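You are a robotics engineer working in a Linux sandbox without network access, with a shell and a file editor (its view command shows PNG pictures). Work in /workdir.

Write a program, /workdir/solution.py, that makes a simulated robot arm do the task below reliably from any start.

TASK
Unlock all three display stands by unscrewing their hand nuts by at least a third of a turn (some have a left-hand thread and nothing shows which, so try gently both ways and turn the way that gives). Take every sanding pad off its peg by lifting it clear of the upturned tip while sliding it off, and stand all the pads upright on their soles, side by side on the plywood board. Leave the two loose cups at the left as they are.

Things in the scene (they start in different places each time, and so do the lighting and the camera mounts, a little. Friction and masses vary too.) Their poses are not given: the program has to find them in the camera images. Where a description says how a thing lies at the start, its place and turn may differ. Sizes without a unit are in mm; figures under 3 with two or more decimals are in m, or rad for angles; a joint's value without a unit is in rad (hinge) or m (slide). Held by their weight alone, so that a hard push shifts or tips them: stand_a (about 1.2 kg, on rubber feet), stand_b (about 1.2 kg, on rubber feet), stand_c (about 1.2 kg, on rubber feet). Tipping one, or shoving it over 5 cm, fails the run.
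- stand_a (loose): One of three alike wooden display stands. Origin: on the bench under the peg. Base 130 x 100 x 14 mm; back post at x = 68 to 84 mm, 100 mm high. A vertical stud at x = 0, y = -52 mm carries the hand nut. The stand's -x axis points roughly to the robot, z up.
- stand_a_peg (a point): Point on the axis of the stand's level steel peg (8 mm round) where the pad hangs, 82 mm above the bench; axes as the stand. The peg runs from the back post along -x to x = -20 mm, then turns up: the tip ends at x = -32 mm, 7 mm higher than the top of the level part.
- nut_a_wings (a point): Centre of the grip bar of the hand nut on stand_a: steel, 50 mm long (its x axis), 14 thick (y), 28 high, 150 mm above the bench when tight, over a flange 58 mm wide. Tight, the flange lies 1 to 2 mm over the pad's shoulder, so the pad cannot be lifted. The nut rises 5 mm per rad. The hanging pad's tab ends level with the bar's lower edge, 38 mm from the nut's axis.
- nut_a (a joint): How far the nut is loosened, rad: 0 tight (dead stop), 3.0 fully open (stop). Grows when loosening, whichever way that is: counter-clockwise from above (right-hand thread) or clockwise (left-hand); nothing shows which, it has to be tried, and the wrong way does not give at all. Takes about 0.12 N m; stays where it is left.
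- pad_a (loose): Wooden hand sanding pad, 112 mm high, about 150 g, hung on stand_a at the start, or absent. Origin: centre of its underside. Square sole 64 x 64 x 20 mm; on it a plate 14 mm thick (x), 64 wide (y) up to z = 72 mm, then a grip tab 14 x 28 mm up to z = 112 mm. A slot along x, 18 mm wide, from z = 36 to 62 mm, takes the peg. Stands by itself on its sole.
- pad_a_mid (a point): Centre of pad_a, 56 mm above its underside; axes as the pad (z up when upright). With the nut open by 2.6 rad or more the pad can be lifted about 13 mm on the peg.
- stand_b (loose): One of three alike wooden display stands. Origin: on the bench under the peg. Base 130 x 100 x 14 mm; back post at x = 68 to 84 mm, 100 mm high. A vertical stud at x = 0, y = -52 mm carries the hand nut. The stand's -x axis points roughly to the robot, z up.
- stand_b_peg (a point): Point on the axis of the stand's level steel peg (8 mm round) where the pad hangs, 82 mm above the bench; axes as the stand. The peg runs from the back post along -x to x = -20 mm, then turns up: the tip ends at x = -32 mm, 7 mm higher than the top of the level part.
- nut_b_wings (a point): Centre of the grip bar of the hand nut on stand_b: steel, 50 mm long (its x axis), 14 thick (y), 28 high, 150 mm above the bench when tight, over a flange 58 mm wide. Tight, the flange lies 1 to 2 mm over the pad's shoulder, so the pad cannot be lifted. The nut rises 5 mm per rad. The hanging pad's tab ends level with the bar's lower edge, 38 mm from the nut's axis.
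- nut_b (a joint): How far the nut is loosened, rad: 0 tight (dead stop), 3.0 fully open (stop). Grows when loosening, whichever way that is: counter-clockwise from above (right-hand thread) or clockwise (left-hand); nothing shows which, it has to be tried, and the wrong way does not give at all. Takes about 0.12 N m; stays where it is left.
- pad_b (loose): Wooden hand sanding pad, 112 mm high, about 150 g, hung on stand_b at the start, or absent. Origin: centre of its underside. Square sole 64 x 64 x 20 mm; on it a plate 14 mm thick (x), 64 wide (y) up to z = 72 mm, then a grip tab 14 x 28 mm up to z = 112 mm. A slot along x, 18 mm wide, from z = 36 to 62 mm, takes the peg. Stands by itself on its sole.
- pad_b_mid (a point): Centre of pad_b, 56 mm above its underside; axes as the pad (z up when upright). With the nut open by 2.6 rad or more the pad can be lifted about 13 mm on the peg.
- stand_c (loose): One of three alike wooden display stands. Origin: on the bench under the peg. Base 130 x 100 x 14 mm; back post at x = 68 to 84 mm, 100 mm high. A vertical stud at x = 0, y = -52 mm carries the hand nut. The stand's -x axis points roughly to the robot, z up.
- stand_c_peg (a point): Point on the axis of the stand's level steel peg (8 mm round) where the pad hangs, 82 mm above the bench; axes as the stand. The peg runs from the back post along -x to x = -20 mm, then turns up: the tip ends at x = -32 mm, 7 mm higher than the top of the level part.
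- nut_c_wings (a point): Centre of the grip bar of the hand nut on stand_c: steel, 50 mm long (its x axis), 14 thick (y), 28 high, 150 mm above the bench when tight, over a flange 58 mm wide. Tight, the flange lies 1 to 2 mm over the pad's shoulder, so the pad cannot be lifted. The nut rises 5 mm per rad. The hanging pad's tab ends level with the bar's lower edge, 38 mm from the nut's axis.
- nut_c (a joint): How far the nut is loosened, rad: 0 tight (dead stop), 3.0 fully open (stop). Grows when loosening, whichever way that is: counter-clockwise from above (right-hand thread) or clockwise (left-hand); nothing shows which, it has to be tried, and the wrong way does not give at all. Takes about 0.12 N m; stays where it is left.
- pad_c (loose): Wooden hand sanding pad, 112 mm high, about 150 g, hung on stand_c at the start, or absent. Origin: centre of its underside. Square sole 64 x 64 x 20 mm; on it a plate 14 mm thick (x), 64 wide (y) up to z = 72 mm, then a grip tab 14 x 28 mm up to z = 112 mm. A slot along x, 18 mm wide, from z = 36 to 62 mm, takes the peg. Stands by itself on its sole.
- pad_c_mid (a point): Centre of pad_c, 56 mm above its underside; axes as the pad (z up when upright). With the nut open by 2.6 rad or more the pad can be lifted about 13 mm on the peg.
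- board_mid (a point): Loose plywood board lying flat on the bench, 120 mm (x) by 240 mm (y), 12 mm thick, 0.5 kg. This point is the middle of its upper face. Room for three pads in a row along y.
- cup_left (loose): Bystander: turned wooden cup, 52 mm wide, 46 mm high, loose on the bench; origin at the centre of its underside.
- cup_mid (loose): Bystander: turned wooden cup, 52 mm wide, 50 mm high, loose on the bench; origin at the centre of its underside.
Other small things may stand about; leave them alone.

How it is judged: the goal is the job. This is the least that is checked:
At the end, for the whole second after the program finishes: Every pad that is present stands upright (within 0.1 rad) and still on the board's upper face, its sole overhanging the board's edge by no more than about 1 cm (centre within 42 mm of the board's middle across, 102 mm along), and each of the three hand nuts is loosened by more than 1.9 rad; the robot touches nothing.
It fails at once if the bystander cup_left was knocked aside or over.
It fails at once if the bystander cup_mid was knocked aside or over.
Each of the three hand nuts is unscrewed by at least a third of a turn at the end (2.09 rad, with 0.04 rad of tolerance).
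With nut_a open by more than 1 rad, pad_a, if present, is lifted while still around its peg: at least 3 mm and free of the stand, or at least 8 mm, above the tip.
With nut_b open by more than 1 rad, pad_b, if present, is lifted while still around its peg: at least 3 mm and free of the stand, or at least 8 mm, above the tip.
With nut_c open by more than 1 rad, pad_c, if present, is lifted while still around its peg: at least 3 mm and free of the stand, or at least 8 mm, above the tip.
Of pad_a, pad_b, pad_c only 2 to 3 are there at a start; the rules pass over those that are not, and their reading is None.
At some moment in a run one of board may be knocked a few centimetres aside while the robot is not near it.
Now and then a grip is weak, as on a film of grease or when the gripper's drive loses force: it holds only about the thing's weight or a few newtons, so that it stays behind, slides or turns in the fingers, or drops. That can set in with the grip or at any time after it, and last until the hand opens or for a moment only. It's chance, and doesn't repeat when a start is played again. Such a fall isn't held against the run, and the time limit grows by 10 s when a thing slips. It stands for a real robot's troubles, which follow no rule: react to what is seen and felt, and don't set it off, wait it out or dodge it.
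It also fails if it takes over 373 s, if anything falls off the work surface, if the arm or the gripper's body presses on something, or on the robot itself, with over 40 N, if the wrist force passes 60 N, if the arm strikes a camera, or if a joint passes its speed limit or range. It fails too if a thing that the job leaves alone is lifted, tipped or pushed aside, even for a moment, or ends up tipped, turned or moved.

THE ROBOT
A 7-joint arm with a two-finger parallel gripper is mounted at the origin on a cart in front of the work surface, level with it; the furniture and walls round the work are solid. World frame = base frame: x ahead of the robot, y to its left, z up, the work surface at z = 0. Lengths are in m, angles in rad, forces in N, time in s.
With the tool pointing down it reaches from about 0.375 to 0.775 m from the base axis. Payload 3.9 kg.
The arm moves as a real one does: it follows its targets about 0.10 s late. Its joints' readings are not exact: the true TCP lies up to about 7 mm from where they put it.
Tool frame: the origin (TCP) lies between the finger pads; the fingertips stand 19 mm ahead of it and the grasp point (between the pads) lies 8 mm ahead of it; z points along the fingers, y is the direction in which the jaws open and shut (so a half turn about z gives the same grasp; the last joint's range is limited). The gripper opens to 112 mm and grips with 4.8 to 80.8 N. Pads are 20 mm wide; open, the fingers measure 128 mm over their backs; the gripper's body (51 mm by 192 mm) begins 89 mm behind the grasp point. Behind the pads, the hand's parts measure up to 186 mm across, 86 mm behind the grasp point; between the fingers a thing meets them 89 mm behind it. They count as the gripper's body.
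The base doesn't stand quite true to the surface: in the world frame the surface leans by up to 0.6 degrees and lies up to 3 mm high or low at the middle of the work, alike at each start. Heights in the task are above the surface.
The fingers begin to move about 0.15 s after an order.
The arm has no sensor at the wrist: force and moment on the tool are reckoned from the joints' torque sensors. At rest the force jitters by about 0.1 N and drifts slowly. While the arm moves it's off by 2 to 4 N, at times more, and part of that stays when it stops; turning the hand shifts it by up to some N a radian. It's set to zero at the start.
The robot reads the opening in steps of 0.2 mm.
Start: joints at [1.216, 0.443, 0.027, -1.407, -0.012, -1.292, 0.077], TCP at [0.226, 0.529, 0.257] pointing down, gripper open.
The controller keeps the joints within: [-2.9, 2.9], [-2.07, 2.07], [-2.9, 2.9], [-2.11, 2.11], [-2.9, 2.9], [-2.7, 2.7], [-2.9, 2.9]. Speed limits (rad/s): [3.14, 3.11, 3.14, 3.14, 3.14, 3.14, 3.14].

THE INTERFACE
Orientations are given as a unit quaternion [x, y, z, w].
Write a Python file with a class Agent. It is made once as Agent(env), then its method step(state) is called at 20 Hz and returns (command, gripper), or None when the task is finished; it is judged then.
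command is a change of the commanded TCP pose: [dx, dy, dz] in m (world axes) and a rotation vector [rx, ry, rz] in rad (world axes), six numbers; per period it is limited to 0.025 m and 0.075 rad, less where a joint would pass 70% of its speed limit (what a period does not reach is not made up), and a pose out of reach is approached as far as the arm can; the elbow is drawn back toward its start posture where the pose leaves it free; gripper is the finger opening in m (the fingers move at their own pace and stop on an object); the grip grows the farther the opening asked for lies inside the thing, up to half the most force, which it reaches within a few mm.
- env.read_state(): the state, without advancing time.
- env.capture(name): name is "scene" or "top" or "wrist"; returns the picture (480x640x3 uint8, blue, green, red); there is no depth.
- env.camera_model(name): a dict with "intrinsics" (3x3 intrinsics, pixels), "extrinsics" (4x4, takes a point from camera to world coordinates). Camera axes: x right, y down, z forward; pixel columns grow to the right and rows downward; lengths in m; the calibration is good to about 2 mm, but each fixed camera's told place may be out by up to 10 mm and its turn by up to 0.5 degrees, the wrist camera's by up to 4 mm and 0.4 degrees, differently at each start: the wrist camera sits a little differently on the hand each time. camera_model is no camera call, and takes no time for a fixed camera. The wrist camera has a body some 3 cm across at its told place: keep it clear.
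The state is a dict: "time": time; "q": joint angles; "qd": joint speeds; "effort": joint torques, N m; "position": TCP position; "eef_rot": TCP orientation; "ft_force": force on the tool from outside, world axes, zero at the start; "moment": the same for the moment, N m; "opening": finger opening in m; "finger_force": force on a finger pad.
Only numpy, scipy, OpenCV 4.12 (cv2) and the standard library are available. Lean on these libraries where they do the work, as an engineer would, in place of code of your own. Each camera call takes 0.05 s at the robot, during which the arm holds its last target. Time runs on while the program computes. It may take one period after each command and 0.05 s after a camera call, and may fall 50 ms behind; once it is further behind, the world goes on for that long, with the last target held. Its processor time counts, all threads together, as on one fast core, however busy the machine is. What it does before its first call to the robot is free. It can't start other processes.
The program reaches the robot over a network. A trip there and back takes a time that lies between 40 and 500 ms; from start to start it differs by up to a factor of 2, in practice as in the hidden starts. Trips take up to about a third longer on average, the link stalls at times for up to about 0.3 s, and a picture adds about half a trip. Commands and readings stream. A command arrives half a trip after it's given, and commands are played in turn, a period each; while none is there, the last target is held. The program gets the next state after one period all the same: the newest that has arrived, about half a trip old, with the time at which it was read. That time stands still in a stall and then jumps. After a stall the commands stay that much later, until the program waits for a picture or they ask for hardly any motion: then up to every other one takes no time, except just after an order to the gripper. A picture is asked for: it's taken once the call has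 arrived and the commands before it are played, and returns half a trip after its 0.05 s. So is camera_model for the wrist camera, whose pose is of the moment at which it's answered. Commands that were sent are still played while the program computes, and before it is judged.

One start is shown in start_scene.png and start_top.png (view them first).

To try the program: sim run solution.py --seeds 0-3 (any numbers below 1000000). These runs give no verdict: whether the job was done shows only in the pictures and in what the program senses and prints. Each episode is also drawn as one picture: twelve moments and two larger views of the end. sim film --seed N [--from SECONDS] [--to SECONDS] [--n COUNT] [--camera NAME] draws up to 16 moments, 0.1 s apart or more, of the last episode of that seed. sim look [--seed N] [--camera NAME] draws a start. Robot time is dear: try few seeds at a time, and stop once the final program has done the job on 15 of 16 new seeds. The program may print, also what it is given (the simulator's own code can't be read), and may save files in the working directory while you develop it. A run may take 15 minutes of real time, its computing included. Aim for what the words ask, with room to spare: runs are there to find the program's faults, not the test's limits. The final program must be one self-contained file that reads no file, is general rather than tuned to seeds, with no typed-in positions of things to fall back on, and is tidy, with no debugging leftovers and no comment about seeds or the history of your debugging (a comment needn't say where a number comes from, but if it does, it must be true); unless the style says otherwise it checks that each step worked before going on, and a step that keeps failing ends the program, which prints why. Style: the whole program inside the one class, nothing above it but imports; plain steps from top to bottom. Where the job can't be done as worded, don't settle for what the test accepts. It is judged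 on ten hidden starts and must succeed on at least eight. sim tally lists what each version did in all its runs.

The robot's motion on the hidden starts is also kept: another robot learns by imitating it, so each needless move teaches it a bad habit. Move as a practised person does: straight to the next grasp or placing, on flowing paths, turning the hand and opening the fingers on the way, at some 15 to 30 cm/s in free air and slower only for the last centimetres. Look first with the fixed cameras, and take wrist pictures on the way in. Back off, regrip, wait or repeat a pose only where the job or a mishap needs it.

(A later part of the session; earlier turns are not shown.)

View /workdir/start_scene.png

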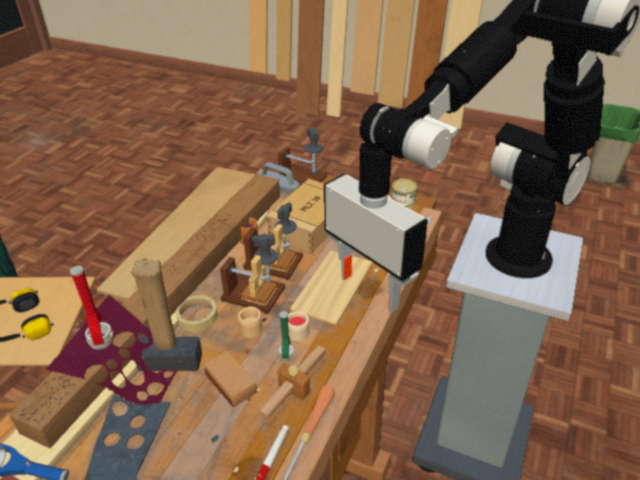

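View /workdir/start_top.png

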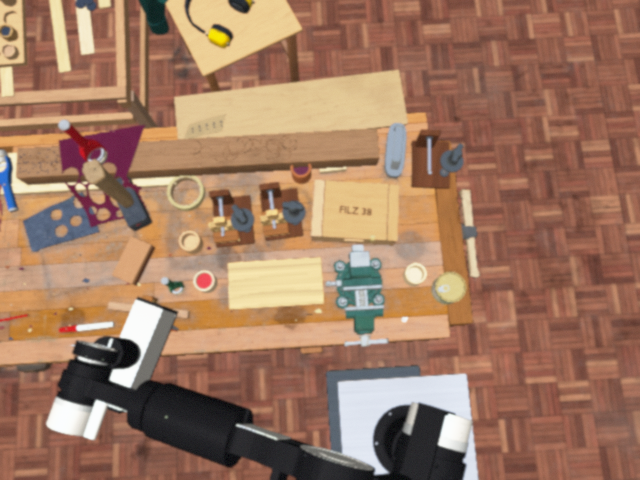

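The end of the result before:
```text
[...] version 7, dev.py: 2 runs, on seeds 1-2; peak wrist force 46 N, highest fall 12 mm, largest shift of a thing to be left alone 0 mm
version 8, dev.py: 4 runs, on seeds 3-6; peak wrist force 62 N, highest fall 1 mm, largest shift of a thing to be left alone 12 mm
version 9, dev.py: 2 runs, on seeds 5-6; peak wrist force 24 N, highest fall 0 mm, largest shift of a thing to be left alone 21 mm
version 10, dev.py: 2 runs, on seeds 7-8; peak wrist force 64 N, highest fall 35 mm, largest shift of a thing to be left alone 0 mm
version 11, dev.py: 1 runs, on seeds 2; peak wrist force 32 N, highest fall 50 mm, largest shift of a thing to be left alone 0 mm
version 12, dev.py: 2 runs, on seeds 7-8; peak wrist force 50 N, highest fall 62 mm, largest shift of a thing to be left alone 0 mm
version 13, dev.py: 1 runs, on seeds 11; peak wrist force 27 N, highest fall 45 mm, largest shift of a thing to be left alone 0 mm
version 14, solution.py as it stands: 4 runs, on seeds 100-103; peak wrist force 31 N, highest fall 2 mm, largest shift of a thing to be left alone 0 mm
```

```bash
cd /workdir && sed -n 286,520p solution.py
```

```bash
cd /workdir && sed -n 520,725p solution.py; ls -lt pics | head -40; sim --help; sim tally --help
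```

```text
    def carry(self, place):
        """Bring the pad down to its place, checking the board and the grip on the way in."""
        def dropped():
            return not self.holding()

        if not dropped() and not self.near_board():
            over = self.placing_pose(place, 0.03, self.HIGH_CARRY - 0.012)
            yield from self.move(*self.arc_to(over, over[2]), stop=dropped)
        view = None if dropped() else (yield from self.look())
        if dropped():
            return
        self.measure_held_pad(view, (0,) if self.tab_stayed_put(view) else np.arange(0, 0.033, 0.004))
        self.hide(view, self.pad_parts(self.compose(self.hand(), self.in_hand)))
        if not self.locate_board(view):
            yield from self.view_board()
        yield from self.descend(place)

    def descend(self, place):
        """Come in across the row and at a slant: clear of the standing pads, and of this one should it drop."""
        def near_place(across, above):
            return self.placing_pose(place, across, above)

        height = max(self.LOW_CARRY - 0.012, self.target[2] - near_place(0, 0)[2] - 0.005)
        start, entry = self.raised(self.target, near_place(0, height)[2]), near_place(0.03, height)
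        across = self.matrix(self.board)[:3, 0]
        beside = self.shifted(entry, across * np.clip(across @ (start - entry)[:3], 0, 0.02))
        if self.placed and self.clear_of_stands([beside], 0.068):
            entry = beside
        way_in = [start, entry, near_place(0.03, self.LOW_CARRY - 0.012)]
        if not self.clear_of_stands(np.linspace(start, entry, 6)[2:], 0.085):
            way_in.insert(1, self.shifted(start, across * (across @ (entry - start)[:3])))
        ease_at = near_place(0, 0.05)[2]
        self.tare()
        for pose in self.path(*((pose, 0.2) for pose in way_in), (near_place(0, 0.03), 0.15),
                              (near_place(0, 0.012), self.NEAR), (near_place(0, -0.001), 0.03)):
            if not self.holding() or self.load()[2] > 9:
                break
            if pose[2] < ease_at:
                self.jaws = self.width - self.GENTLE  # the pad then slides rather than strikes
            yield self.command(pose)

    def set_down(self):
        """Lower the pad until the board is felt and let go. Returns the pose it is seen in, or None."""
        self.tare(periods=14)
        for _ in range(5):
            yield from self.hold(self.lag() + 4, self.touching)
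            if self.touching() or not self.holding():
                break
            yield from self.move((self.shifted(self.target, (0, 0, -0.0025)), self.SLOW), stop=self.touching)
        pad = self.compose(self.hand(), self.in_hand)
        yield from self.release(self.width + 0.024)
        view = yield from self.look()
        seen = self.locate_pad(view, [np.r_[pad[:2], self.board[2], 0, 0, pad[5]]], span=0.012)
        self.hide(view, self.pad_parts(pad))
        if self.fit_board(view, self.board)[1] < 0.5:
            yield from self.view_board()
        return seen

    def find_fallen_pad(self):
        """Look down where the pad was last held, and then round about, for a pad resting in any way."""
        self.jaws = self.JAWS_WIDE
        spot = self.last_held[:2]
        for offset in ((0, 0), (0, 0.1), (0, -0.1), (0.09, 0), (-0.06, 0)):
            point = spot + offset
            yaw = self.handy_yaw(self.target[5], point)
            station = point - 0.05 * np.array([np.cos(yaw), np.sin(yaw)])
            station *= max(1, 0.39 / np.linalg.norm(station))
            yield from self.move(*self.arc_to(np.r_[station, 0.27, 0, 0, yaw]))
            view = yield from self.look()
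            pad = self.resting_pad(view, point)
            if pad is None:
                continue
            # A second picture, on the way in, confirms the find and gives its height.
            grasp, _ = self.free_grasp(pad)
            yield from self.move(*self.arc_to(self.raised(self.shifted(grasp, (0, 0, 0.08)), 0.17)))
            closer = yield from self.look()
            _, pad = self.search(closer, self.pad_parts, self.along_sight(view, pad, np.arange(-0.04, 0.041, 0.003)),
                                 span=0.002)
            pad, match = self.fit_pad([view, closer], pad, (0.01, 0.01, 0.01, 0.1, 0.1, 0.1))
            if match > 0.62:
                return pad
        raise RuntimeError("a fallen pad is not to be found")

    def pick_up(self, pad):
        """Lift a free pad by its tab. A lying one is held loosely at the tab's end, so that it swings upright."""
        up, lying = self.matrix(pad)[:3, 2], self.tilt(pad) > self.LYING
        grasp, width = self.free_grasp(pad)
        for stand in self.stands:
            x, y, z = self.apply(self.compose(self.inverse(grasp), stand.pose), (0, -0.052, 0.179))
            if abs(x) < 0.04 and abs(y) < 0.11 and z > 0.09:
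                raise RuntimeError("a fallen pad lies too close to a stand for the gripper")
        before = self.shifted(grasp, 0.05 * self.matrix(grasp)[:3, 2])
        self.jaws = width + 0.032
        yield from self.move(*self.arc_to(before))
        yield from self.settle()
        self.tare()
        if not (yield from self.move((grasp, self.SLOW), stop=lambda: self.load()[2] > 8)):
            yield from self.move((self.raised(self.target, self.hand()[2] + 0.002), self.NEAR))
        yield from self.settle()
        yield from self.grip(width, self.LOOSE if lying else self.FIRM)
        self.last_held = self.apply(pad, (0, 0, 0.04))
        # The jaws square the pad up, except for its swing about their axis.
        swing = np.arctan2(*(up @ self.matrix(grasp)[:3, :3])[[0, 2]])
        tab = self.apply(self.compose(self.inverse(grasp), pad), (0, 0, 0.106))
        self.in_hand = self.compose((0, 0, tab[2], 0, swing, 0), (0, 0, -0.106, 0, 0, np.pi / 2 * (width < 0.02)))
        aside = -0.03 * lying * up * (1, 1, 0)
        for stand in self.stands:
            x, y, _ = self.apply(self.inverse(stand.pose), grasp[:3])
            if -0.073 < x < 0 and abs(y + 0.02) < 0.07:  # out from under the peg and the flange
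                aside = -(x + 0.073) * self.matrix(stand.pose)[:3, 0]
        free = self.shifted(grasp, aside + (0, 0, 0.09 if lying else 0.035))
        high = np.r_[free[:2], max(self.HIGH_CARRY + 0.12, free[2]), 0, 0, free[5]]
        yield from self.move((self.shifted(grasp, (0, 0, 0.02)), 0.06), (free, 0.06), (high, 0.15))
        self.jaws = width - self.FIRM
        self.grip_view = yield from self.look()
        swings = np.arange(-2, 2, 0.06) if lying else (-0.06, 0, 0.06)
        self.measure_held_pad(self.grip_view, (-0.005, 0, 0.005, 0.01), swings)

    # ---------------------------------------------------------------- where the hand goes

    def nut_grasp(self, stand):
        """Hand pose on the nut's bar that leaves the wrist room for the turn that is still to come."""
        point = self.apply(stand.pose, self.NUT_GRIP) + (0, 0, self.NUT_RISE * abs(stand.turned))
        middle = self.wrist_middle(point)
        yaw = self.nearest(stand.pose[5] + stand.bar + stand.turned, self.target[5] if stand.thread else middle)
        if stand.thread * (yaw - middle) + self.turn_wanted(stand) - abs(stand.turned) > self.WRIST_RANGE + 0.2:
            yaw -= stand.thread * np.pi
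        return np.r_[point, 0.8 * stand.pose[3:5], yaw]

    @staticmethod
    def turn_wanted(stand):
        """A pad needs its nut nearly fully open; without one, a good third of a turn will do."""
        return 2.5 if stand.pad is None else 2.85

    def free_grasp(self, pad):
        """Hand pose on the tab of a pad that rests in any way, and the tab's width between the jaws."""
        face, side, up = self.matrix(pad)[:3, :3].T
        lying = self.tilt(pad) > self.LYING
        axis, width = (face, 0.014) if abs(face[2]) < max(abs(side[2]), 0.25) else (side, 0.028)
        point = self.apply(pad, (0, 0, 0.106))
        if lying:
            point[2] = max(point[2] + 0.012, self.board[2] + 0.011)
        yaw = self.handy_yaw(np.arctan2(axis[1], axis[0]) + np.pi / 2, point)
        pitch = 0 if lying else np.arcsin(up[:2] @ (np.cos(yaw), np.sin(yaw)))
        return self.tipped(point, yaw, 0, pitch), width

    def clear_of_stands(self, poses, distance):
        posts = np.concatenate([self.apply(stand.pose, [(0, 0, 0), (0, -0.052, 0)]) for stand in self.stands])
        return cdist(np.array(poses)[:, :2], posts[:, :2]).min() > distance

    def near_board(self):
        return np.linalg.norm(self.target[:2] - self.board[:2]) < 0.27

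    def free_spot(self, place):
        """A place in the row, in the board's frame, moved along if a neighbour has slid too close."""
        y = place
        for other, pad in self.placed.items():
            y = min(y, pad[1] - 0.07) if other > place else max(y, pad[1] + 0.07)
        return np.array([0, y, 0])

    def placing_pose(self, place, across, above):
        """Hand pose that holds the pad upright at an offset from its place, with the jaws across the row."""
        point = self.apply(self.board, self.free_spot(place) + (across, 0, above))
        up = self.matrix(self.in_hand)[:3, 2]
        turn = self.tipped((0, 0, 0), self.handy_yaw(self.board[5] + np.pi / 2, point),
                           0, np.clip(-np.arctan2(up[0], up[2]), -0.6, 0.6))
        sole = self.apply(self.compose(turn, self.in_hand), self.pad_shape[0])
        return self.shifted(turn, point - (*sole.mean(0)[:2], sole[:, 2].min()))

    def handy_yaw(self, yaw, point, spare=0.04):
        """Of the two yaws that give the same grasp, the nearer one if the wrist allows it."""
        middle, room = self.wrist_middle(point), self.WRIST_RANGE - spare - np.pi / 2
        return self.nearest(yaw, np.clip(self.target[5], middle - room, middle + room))

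    @staticmethod
    def wrist_middle(point):
        """Yaw of the hand over a point with the last joint in mid-range."""
        return np.arctan2(point[1], point[0]) + 0.07

    def arc_to(self, goal, height=OVER_NUTS):
        """Legs of a path up to a safe height, across, and down to the goal; a goal just below needs no arc."""
        if np.linalg.norm(goal[:2] - self.target[:2]) < 0.025:
            return [(goal, self.NEAR)]
        return [(pose, self.FAST) for pose in (self.raised(self.target, height), self.raised(goal, height), goal)]

    # ---------------------------------------------------------------- moving and feeling

    def move(self, *legs, turn_speed=TURN_SPEED, stop=lambda: False):
        """Follow a path. Returns False if stop() cut it short."""
        for pose in self.path(*legs, turn_speed=turn_speed):
            if stop():
                return False
            yield self.command(pose)
        return True

    def path(self, *legs, turn_speed=TURN_SPEED):
        """One pose per period through (pose, speed) legs, with rounded corners, start and end."""
        poses, times = [self.target], [0.0]
        for pose, speed in legs:
            change = pose - poses[-1]
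            times.append(times[-1] + max(np.linalg.norm(change[:3]) / speed,
                                         np.linalg.norm(change[3:]) / turn_speed, 1e-6))
            poses.append(pose)
        window = np.hanning(9)[1:-1]
        ticks = np.arange(2 - len(window), times[-1] / self.PERIOD + len(window)) * self.PERIOD
        return np.transpose([np.convolve(np.interp(ticks, times, axis), window / window.sum(), "valid")
                             for axis in np.transpose(poses)])

    def command(self, pose):
        turn = Rotation.from_euler("XYZ", pose[3:]) * Rotation.from_euler("XYZ", self.target[3:]).inv()
        change = np.r_[pose[:3] - self.target[:3], turn.as_rotvec()]
        self.target = pose
        return change, self.jaws

    def hold(self, periods, stop=lambda: False):
        for _ in range(periods):
            if stop():
                return
            yield np.zeros(6), self.jaws

    def settle(self, stop=lambda: False):
        """Wait until the readings show the hand at its target."""
        def arrived():
            error = self.compose(self.inverse(self.target), self.hand())
            return np.linalg.norm(error[:3]) < 0.002 and np.linalg.norm(error[3:]) < 0.012

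        yield from self.hold(self.lag() + 10, lambda: arrived() or stop())

    def grip(self, width, squeeze):
        self.width, self.jaws = width, width - squeeze
        yield from self.hold(self.lag() + 25, lambda: self.state["opening"] < width + 0.016)
        self.tare()
        yield from self.hold(15, lambda: self.state["finger_force"] > 2)

    def release(self, opening):
```

```text
    def release(self, opening):
        self.jaws = opening
        yield from self.hold(self.lag() + 25, lambda: self.state["opening"] > opening - 0.018)

    def holding(self):
        """Whether the fingers are stopped by a thing of the width they closed on."""
        opening = self.state["opening"]
        stopped = self.state["finger_force"] > 1 or opening > self.jaws + 0.002
        return self.jaws < self.width and stopped and -0.0015 < opening - self.width < 0.005

    def touching(self):
        return self.load()[2] > 3

    def tare(self, periods=6):
        self.rest = np.median(self.loads[-periods:], axis=0)

    def load(self):
        """Force and moment on the tool since the last tare, lightly smoothed."""
        return np.mean(self.loads[-3:], axis=0) - self.rest

    def hand(self):
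        turn = Rotation.from_quat(self.state["eef_rot"]) * Rotation.from_euler("x", np.pi)
        return np.r_[self.state["position"], turn.as_euler("XYZ")]

    def lag(self):
        """Periods from giving a command to reading its effect."""
        return int(np.median(self.trips) / self.PERIOD) + 1

    # ---------------------------------------------------------------- finding things

    def look(self, after=3):
        """A wrist picture, taken again if the readings do not yet show the hand at its target."""
        yield from self.hold(after)
        view = self.picture("wrist")
        if np.linalg.norm((self.hand() - self.target)[:3]) > 0.005:
            yield from self.settle()
            view = self.picture("wrist")
        return view

    def picture(self, camera):
        model, asked = self.cameras[camera], self.env.read_state()["time"]
        image = self.env.capture(camera).astype(np.float32)
        self.state = self.env.read_state()
        self.trips.append(self.state["time"] - asked)
        view = SimpleNamespace(image=image, lens=np.array(model["intrinsics"]),
                               place=np.array(model["extrinsics"]), covers=[], rows=len(image))
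        if camera == "wrist":
            half = (0, self.state["opening"] / 2, 0)
            view.place = self.matrix(self.hand()) @ self.mount
            view.covers = [("hand", self.apply(self.hand(), (part + half) * (1, side, 1)))
                         for part in self.finger_shape for side in (1, -1)]
            view.rows = int(self.project(view, self.apply(self.hand(), [(0.0235, 0, 0.082)]))[0, 1])
        return view

    def find_stands(self, view):
        """Try the stand's model at the most steel-like spots within reach until three fit."""
        blue, green, red = cv2.split(view.image)
        steely = cv2.GaussianBlur(-np.abs(blue - red) - np.abs(green - red) - np.abs(green - 80) / 2, (0, 0), 4)
        stands = []
        for nut in self.peaks(view, steely, 0.11)[:20]:
            guesses = [np.array([nut[0] - 0.052 * np.sin(yaw), nut[1] + 0.052 * np.cos(yaw), 0, 0, 0, yaw])
                       for yaw in np.arange(-0.9, 0.91, 0.15)]
            score, pose = self.search(view, lambda p: self.stand_parts(p, 0, 0, True), guesses, span=0.028, step=0.004)
            stand = SimpleNamespace(pose=pose, bar=0, turned=0, thread=0, pad=None)
            new = all(np.linalg.norm(pose[:2] - other.pose[:2]) > 0.06 for other in stands)
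            if new and score > 15 and self.locate_stand(view, stand, span=0.004, level=True) > 0.55:
                stands.append(stand)
            if len(stands) == 3:
                return stands
        raise RuntimeError("the top camera does not show three stands")

    def peaks(self, view, likeness, height):
        """Points within reach where a likeness map has a local maximum, best first."""
        rows, columns = np.nonzero(likeness == cv2.dilate(likeness, np.ones((25, 25), np.uint8)))
        order = np.argsort(-likeness[rows, columns])[:150]
        points = [self.on_level(view, pixel, height) for pixel in zip(columns[order], rows[order])]
        return [point for point in points if 0.3 < np.hypot(*point[:2]) < 0.8]

    def locate_stand(self, view, stand, span, level=False):
        """Measure a locked stand and the direction of its nut's bar. Returns the match."""
        _, stand.pose = self.search(view, lambda p: self.stand_parts(p, stand.bar, 0, True), [stand.pose], span)
        self.refine_stand(view, stand, level, reaches=(6, 4))
        stand.turned = 0
        stand.bar = max(np.arange(0, np.pi, 0.1), key=lambda bar: self.nut_score(view, stand.pose, bar, 0))
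        match = self.refine_stand(view, stand, level)
        stand.bar, stand.turned = stand.bar + stand.turned, 0
        return match

    def refine_stand(self, view, stand, level=False, reaches=(4, 3, 2)):
        """Fit the stand's pose and the nut's turn; with level, the stand is kept flat on the bench."""
        slack = 1e-4 if level else 0.01
        x, match = self.fit([view], lambda x: self.stand_parts(x[:6], stand.bar + x[6], stand.thread * x[6], True),
                            np.r_[stand.pose, stand.turned], (0.02, 0.02, slack, slack, slack, 0.2, 0.5), reaches)
        stand.pose, stand.turned = x[:6], x[6]
        return match

    def track_stand(self, view, stand):
        """Find a stand again that may have twisted about its nut. Returns the match."""
        def parts(pose):
            return self.stand_parts(pose, stand.bar + stand.turned, abs(stand.turned), True)

        axis = np.r_[self.apply(stand.pose, (0, -0.052, 0)), stand.pose[3:]]
        guesses = [self.compose(axis + (0, 0, 0, 0, 0, twist), np.array([0, 0.052, 0, 0, 0, 0]))
                   for twist in np.linspace(-0.24, 0.24, 9)]
        _, stand.pose = self.search(view, parts, guesses, span=0.004)
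        return self.refine_stand(view, stand, reaches=(6, 3, 2))

    def measure_nut(self, view, stand):
        """See how far the nut has really turned on its stand."""
        self.track_stand(view, stand)
        if stand.thread:
            stand.turned = max(np.r_[stand.turned, stand.thread * np.arange(0, 3.01, 0.1)],
                               key=lambda turned: self.nut_score(view, stand.pose, stand.bar + turned, abs(turned)))
        if self.refine_stand(view, stand, reaches=(4, 2)) < 0.65:
            raise RuntimeError("a stand is not where it was before its nut was turned")

    def nut_score(self, view, pose, bar, opened):
        return self.scores(view, self.nut_parts(pose, bar, opened), spacing=2)[0]

    def hanging_pad(self, view, stand):
        """Where the pad's tab is in the stand's frame, or None if the dark base shows in its place."""
        base = self.render(view, self.stand_parts(stand.pose, stand.bar, 0, False))[0] == 0
        bare = self.render(view, self.stand_parts(stand.pose, stand.bar, 0, True))[0] == 0
        green = view.image[..., 1]
        if np.percentile(green[base & ~bare], 70) < 1.4 * np.median(green[bare]):
            return None
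        return np.array([0, 0, self.PAD_HANG + self.PAD_GRIP])

    def pad_on_peg(self, view, stand):
        """Where along the peg a pad that was let go hangs, or None if it has left the peg."""
        self.hide(view, self.nut_parts(stand.pose, stand.bar + stand.turned, abs(stand.turned)))
        guesses = [self.compose(stand.pose, np.array([x - 0.06 * pitch, 0, self.PAD_HANG, 0, pitch, 0]))
                   for x in (0, -0.01, -0.02) for pitch in (-0.15, 0, 0.15)]
        pad = self.locate_pad(view, guesses, span=0.008)
        return None if pad is None else self.tab_on_peg(stand, pad)

    def tab_on_peg(self, stand, pad):
        """The pad's tab in the stand's frame if the pad hangs on this stand, else None."""
        x, y, z = self.apply(self.compose(self.inverse(stand.pose), pad), (0, 0, self.PAD_GRIP))
        if z < self.PAD_HANG + self.PAD_GRIP - 0.012 or not -0.034 < x < 0.06 or abs(y) > 0.02:
            return None
        return np.array([x, 0, self.PAD_HANG + self.PAD_GRIP])

    def tab_stayed_put(self, view):
        """Whether the strip of the picture between the fingers is as it was when the pad was gripped."""
        ends = self.project(view, self.apply(self.hand(), [(0.019, 0, -0.026), (0, 0, 0.014)])).astype(int)
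        (top, bottom), columns = ends[:, 1], slice(ends[1, 0] - 6, ends[1, 0] + 7)
        misfit = cv2.matchTemplate(view.image[top - 16:bottom + 16, columns],
                                   self.grip_view.image[top:bottom, columns], cv2.TM_SQDIFF)
        return abs(misfit.argmin() - 16) <= 2

    def measure_held_pad(self, view, slips, swings=(0,)):
        """Update the pad's pose in the hand, where it may have slid or swung."""
        def held(x):
            return self.compose(np.r_[x[:3], 0, x[3], 0], self.in_hand)

        def parts(x):
            return self.pad_parts(self.compose(hand, held(x)))

        hand, aside = self.hand(), np.arange(-0.008, 0.0081, 0.001)
        guesses = [np.array([0, 0, -slip, swing]) for slip in slips
                   for swing in swings if len(swings) == 1 or self.tilt(held((0, 0, 0, swing))) < 1.2]
        scores = np.array([self.scores(view, parts(x), np.outer(aside, self.matrix(hand)[:3, 0])) for x in guesses])
        guess, shift = np.unravel_index(scores.argmax(), scores.shape)
        x, match = self.fit([view], parts, guesses[guess] + (aside[shift], 0, 0, 0),
                            (0.002, 0.0005, 0.001, 0.01), reaches=(3, 2))
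        if match > 0.6:
            # Small changes in height and swing are within the error of the measurement.
            self.in_hand = held(x * (np.abs(x) > (0, 0.002, 0.0045, 0.04)))

    def resting_pad(self, view, point):
        """The best-fitting pad near a point, standing, on its side, on its face or leaning; None if there is none."""
        others = [self.compose(self.board, pad) for pad in self.placed.values()]
        others += [self.shifted(stand.pose, (0, 0, self.PAD_HANG)) for stand in self.stands if not stand.thread]
        for other in others:
            self.hide(view, self.pad_parts(other))
        rests = [(0, 0, 0, 1), (0.032, np.pi / 2, 0, 2), (0.032, 0, 1.8, 2), (0.03, 0, 1, 2)]
        best = 0, None
        for level, (height, roll, pitch, half_turns) in itertools.product((0.003, 0.075), rests):
            poses = [self.tipped((0, 0, level + height), yaw, roll, pitch)
                     for yaw in np.arange(0.1, half_turns * np.pi, 0.21)]
            rough = []
            for offset in itertools.product((0, -0.08, 0.08), repeat=2):
                guesses = [self.shifted(pose, np.r_[point + offset - self.apply(pose, (0, 0, 0.04))[:2], 0])
                           for pose in poses]
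                rough.append(self.search(view, self.pad_parts, guesses, span=0.042, step=0.003))
            for _, pose in sorted(rough, key=lambda found: -found[0])[:4]:
                best = max(best, self.wiggle_pad(view, pose), key=lambda found: found[0])
            if best[0] > 13.5:
                break
        return best[1] if best[0] > 10.5 else None

    def wiggle_pad(self, view, pose):
        """Improve a rough pose of a pad by ever smaller turns, then fit it. Returns a score and the pose."""
        for turn in (0.2, 0.15, 0.1, 0.05):
            guesses = [self.nudged_pad(pose, np.r_[0, 0, 0, angles])
                       for angles in itertools.product((0, -turn, turn), repeat=3)]
            guesses += self.along_sight(view, pose, (-turn / 8, turn / 8))
            _, pose = self.search(view, self.pad_parts, guesses, span=0.008)
        pose, match = self.fit_pad([view], pose, (0.01, 0.01, 0.01, 0.1, 0.1, 0.1))
        parts = self.pad_parts(pose)
        middles = self.project(view, np.array([vertices.mean(0) for _, vertices in parts]))
        shown = cv2.remap(self.render(view, parts)[0], np.float32([middles]), None, cv2.INTER_NEAREST, borderValue=254)
        return match * self.scores(view, parts)[0] * np.all(shown < len(parts)), pose

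    def along_sight(self, view, pad, distances):
total 30928
-rw-r--r-- 1 agent agent  988372 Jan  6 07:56 film_27_103.png
-rw-r--r-- 1 agent agent 1005164 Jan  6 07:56 film_27_102.png
-rw-r--r-- 1 agent agent  970141 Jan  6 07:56 film_27_101.png
-rw-r--r-- 1 agent agent 1011755 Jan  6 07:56 film_27_100.png
-rw-r--r-- 1 agent agent 1000175 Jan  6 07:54 film_23_11.png
-rw-r--r-- 1 agent agent 1008890 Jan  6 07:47 film_22_8.png
-rw-r--r-- 1 agent agent  971298 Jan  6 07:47 film_22_7.png
-rw-r--r-- 1 agent agent 1045755 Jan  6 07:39 film_20_2.png
-rw-r--r-- 1 agent agent  523070 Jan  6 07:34 part_2_7.png
-rw-r--r-- 1 agent agent  900489 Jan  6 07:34 part_1_8.png
-rw-r--r-- 1 agent agent 1023807 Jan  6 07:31 film_19_8.png
-rw-r--r-- 1 agent agent  952603 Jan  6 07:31 film_19_7.png
-rw-r--r-- 1 agent agent  979146 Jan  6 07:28 film_17_6.png
-rw-r--r-- 1 agent agent  991842 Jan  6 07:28 film_17_5.png
-rw-r--r-- 1 agent agent  967123 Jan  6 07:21 part_0_6.png
-rw-r--r-- 1 agent agent 1014028 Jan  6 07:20 film_15_6.png
-rw-r--r-- 1 agent agent  998006 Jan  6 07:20 film_15_5.png
-rw-r--r-- 1 agent agent  996110 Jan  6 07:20 film_15_4.png
-rw-r--r-- 1 agent agent  997923 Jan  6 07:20 film_15_3.png
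-rw-r--r-- 1 agent agent 1002157 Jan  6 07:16 film_11_2.png
-rw-r--r-- 1 agent agent  959915 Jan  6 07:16 film_11_1.png
-rw-r--r-- 1 agent agent 1002878 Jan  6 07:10 film_9_4.png
-rw-r--r-- 1 agent agent  980990 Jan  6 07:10 film_9_3.png
-rw-r--r-- 1 agent agent 1010216 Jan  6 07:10 film_9_2.png
-rw-r--r-- 1 agent agent  975192 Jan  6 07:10 film_9_1.png
-rw-r--r-- 1 agent agent  941052 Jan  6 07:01 film_5_0.png
-rw-r--r-- 1 agent agent  966482 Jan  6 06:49 film_4_0.png
-rw-r--r-- 1 agent agent  963561 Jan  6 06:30 film_3_0.png
-rw-r--r-- 1 agent agent  915512 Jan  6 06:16 film_2_0.png
-rw-r--r-- 1 agent agent  504673 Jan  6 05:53 look_8.png
-rw-r--r-- 1 agent agent  363477 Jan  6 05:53 look_7.png
-rw-r--r-- 1 agent agent  444490 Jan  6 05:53 look_6.png
-rw-r--r-- 1 agent agent  442987 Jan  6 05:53 look_5.png
-rw-r--r-- 1 agent agent  441702 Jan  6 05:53 look_4.png
-rw-r--r-- 1 agent agent  444754 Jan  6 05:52 look_3.png
-rw-r--r-- 1 agent agent  442827 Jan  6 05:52 look_2.png
-rw-r--r-- 1 agent agent  438734 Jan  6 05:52 look_1.png
usage: sim [-h] {run,look,film,tally} ...

positional arguments:
  {run,look,film,tally}

options:
  -h, --help            show this help message and exit
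usage: sim tally [-h] [program]

positional arguments:
  program

options:
  -h, --help  show this help message and exit
```

View /workdir/pics/film_17_5.png

View /workdir/pics/film_17_6.png

```bash
cd /workdir && grep -l "left alone" /tmp/bash_jobs.*/*/stdout | xargs ls -tr | xargs grep -h "left alone" | cut -c1-330 | tail -50
```

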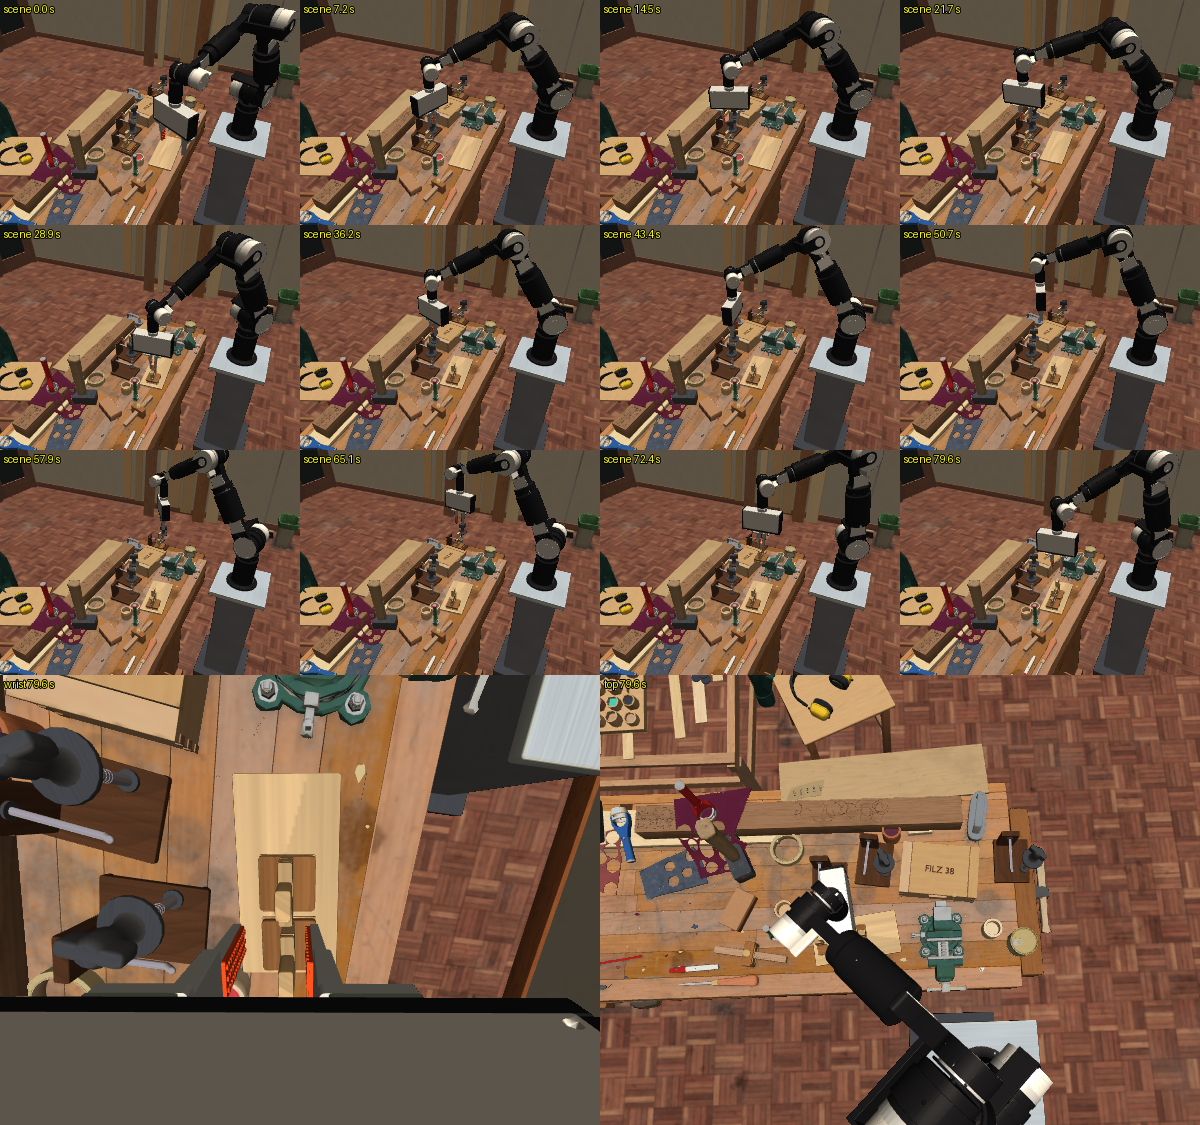

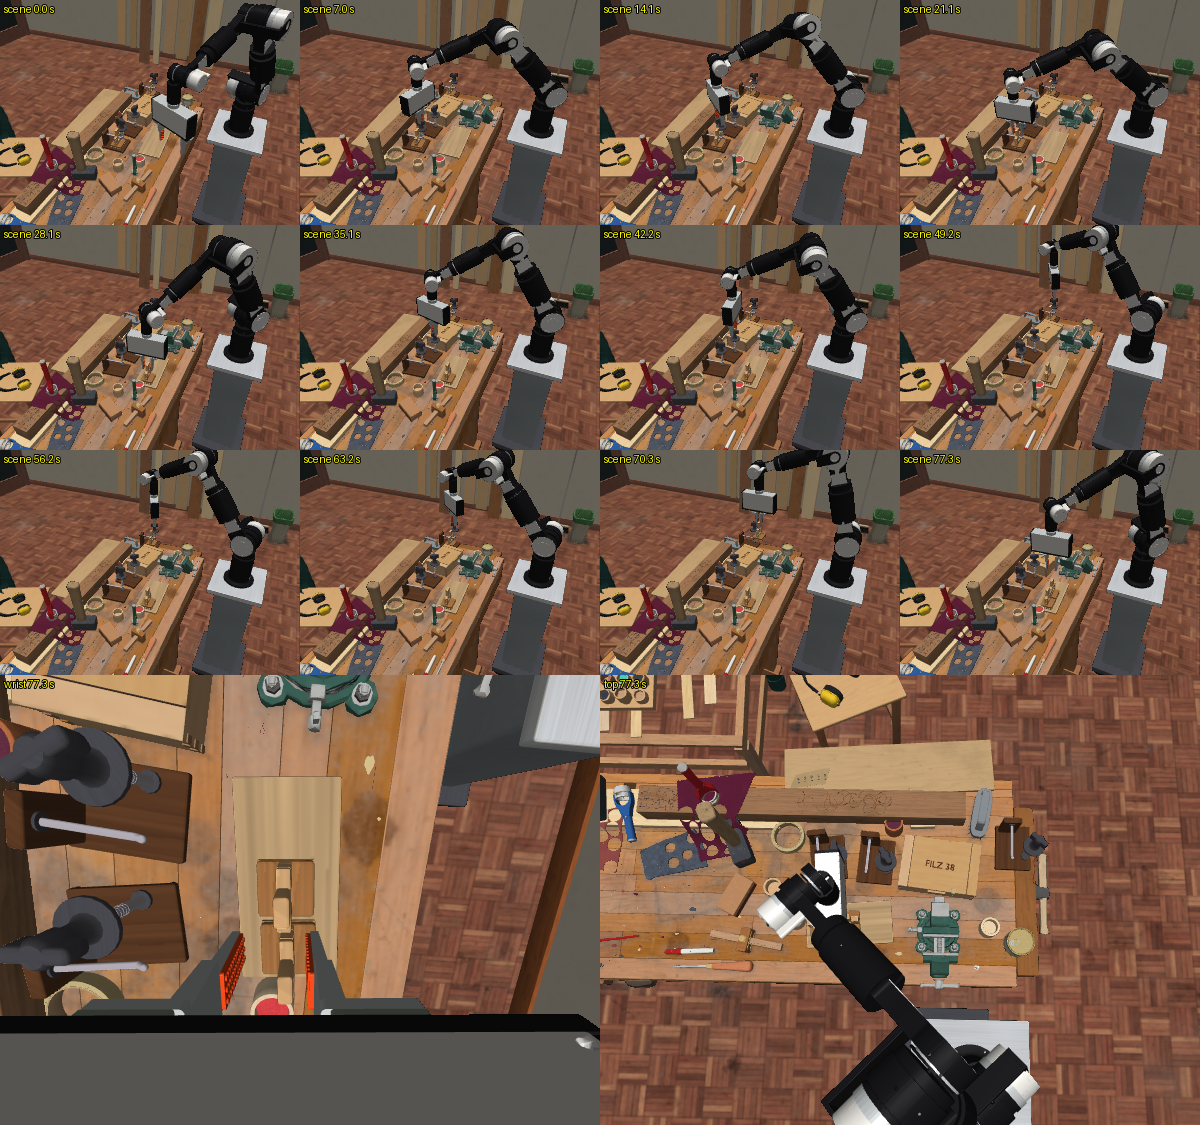

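```text
grep: tops: Is a directory
grep: d: Is a directory
grep: pics: Is a directory
```

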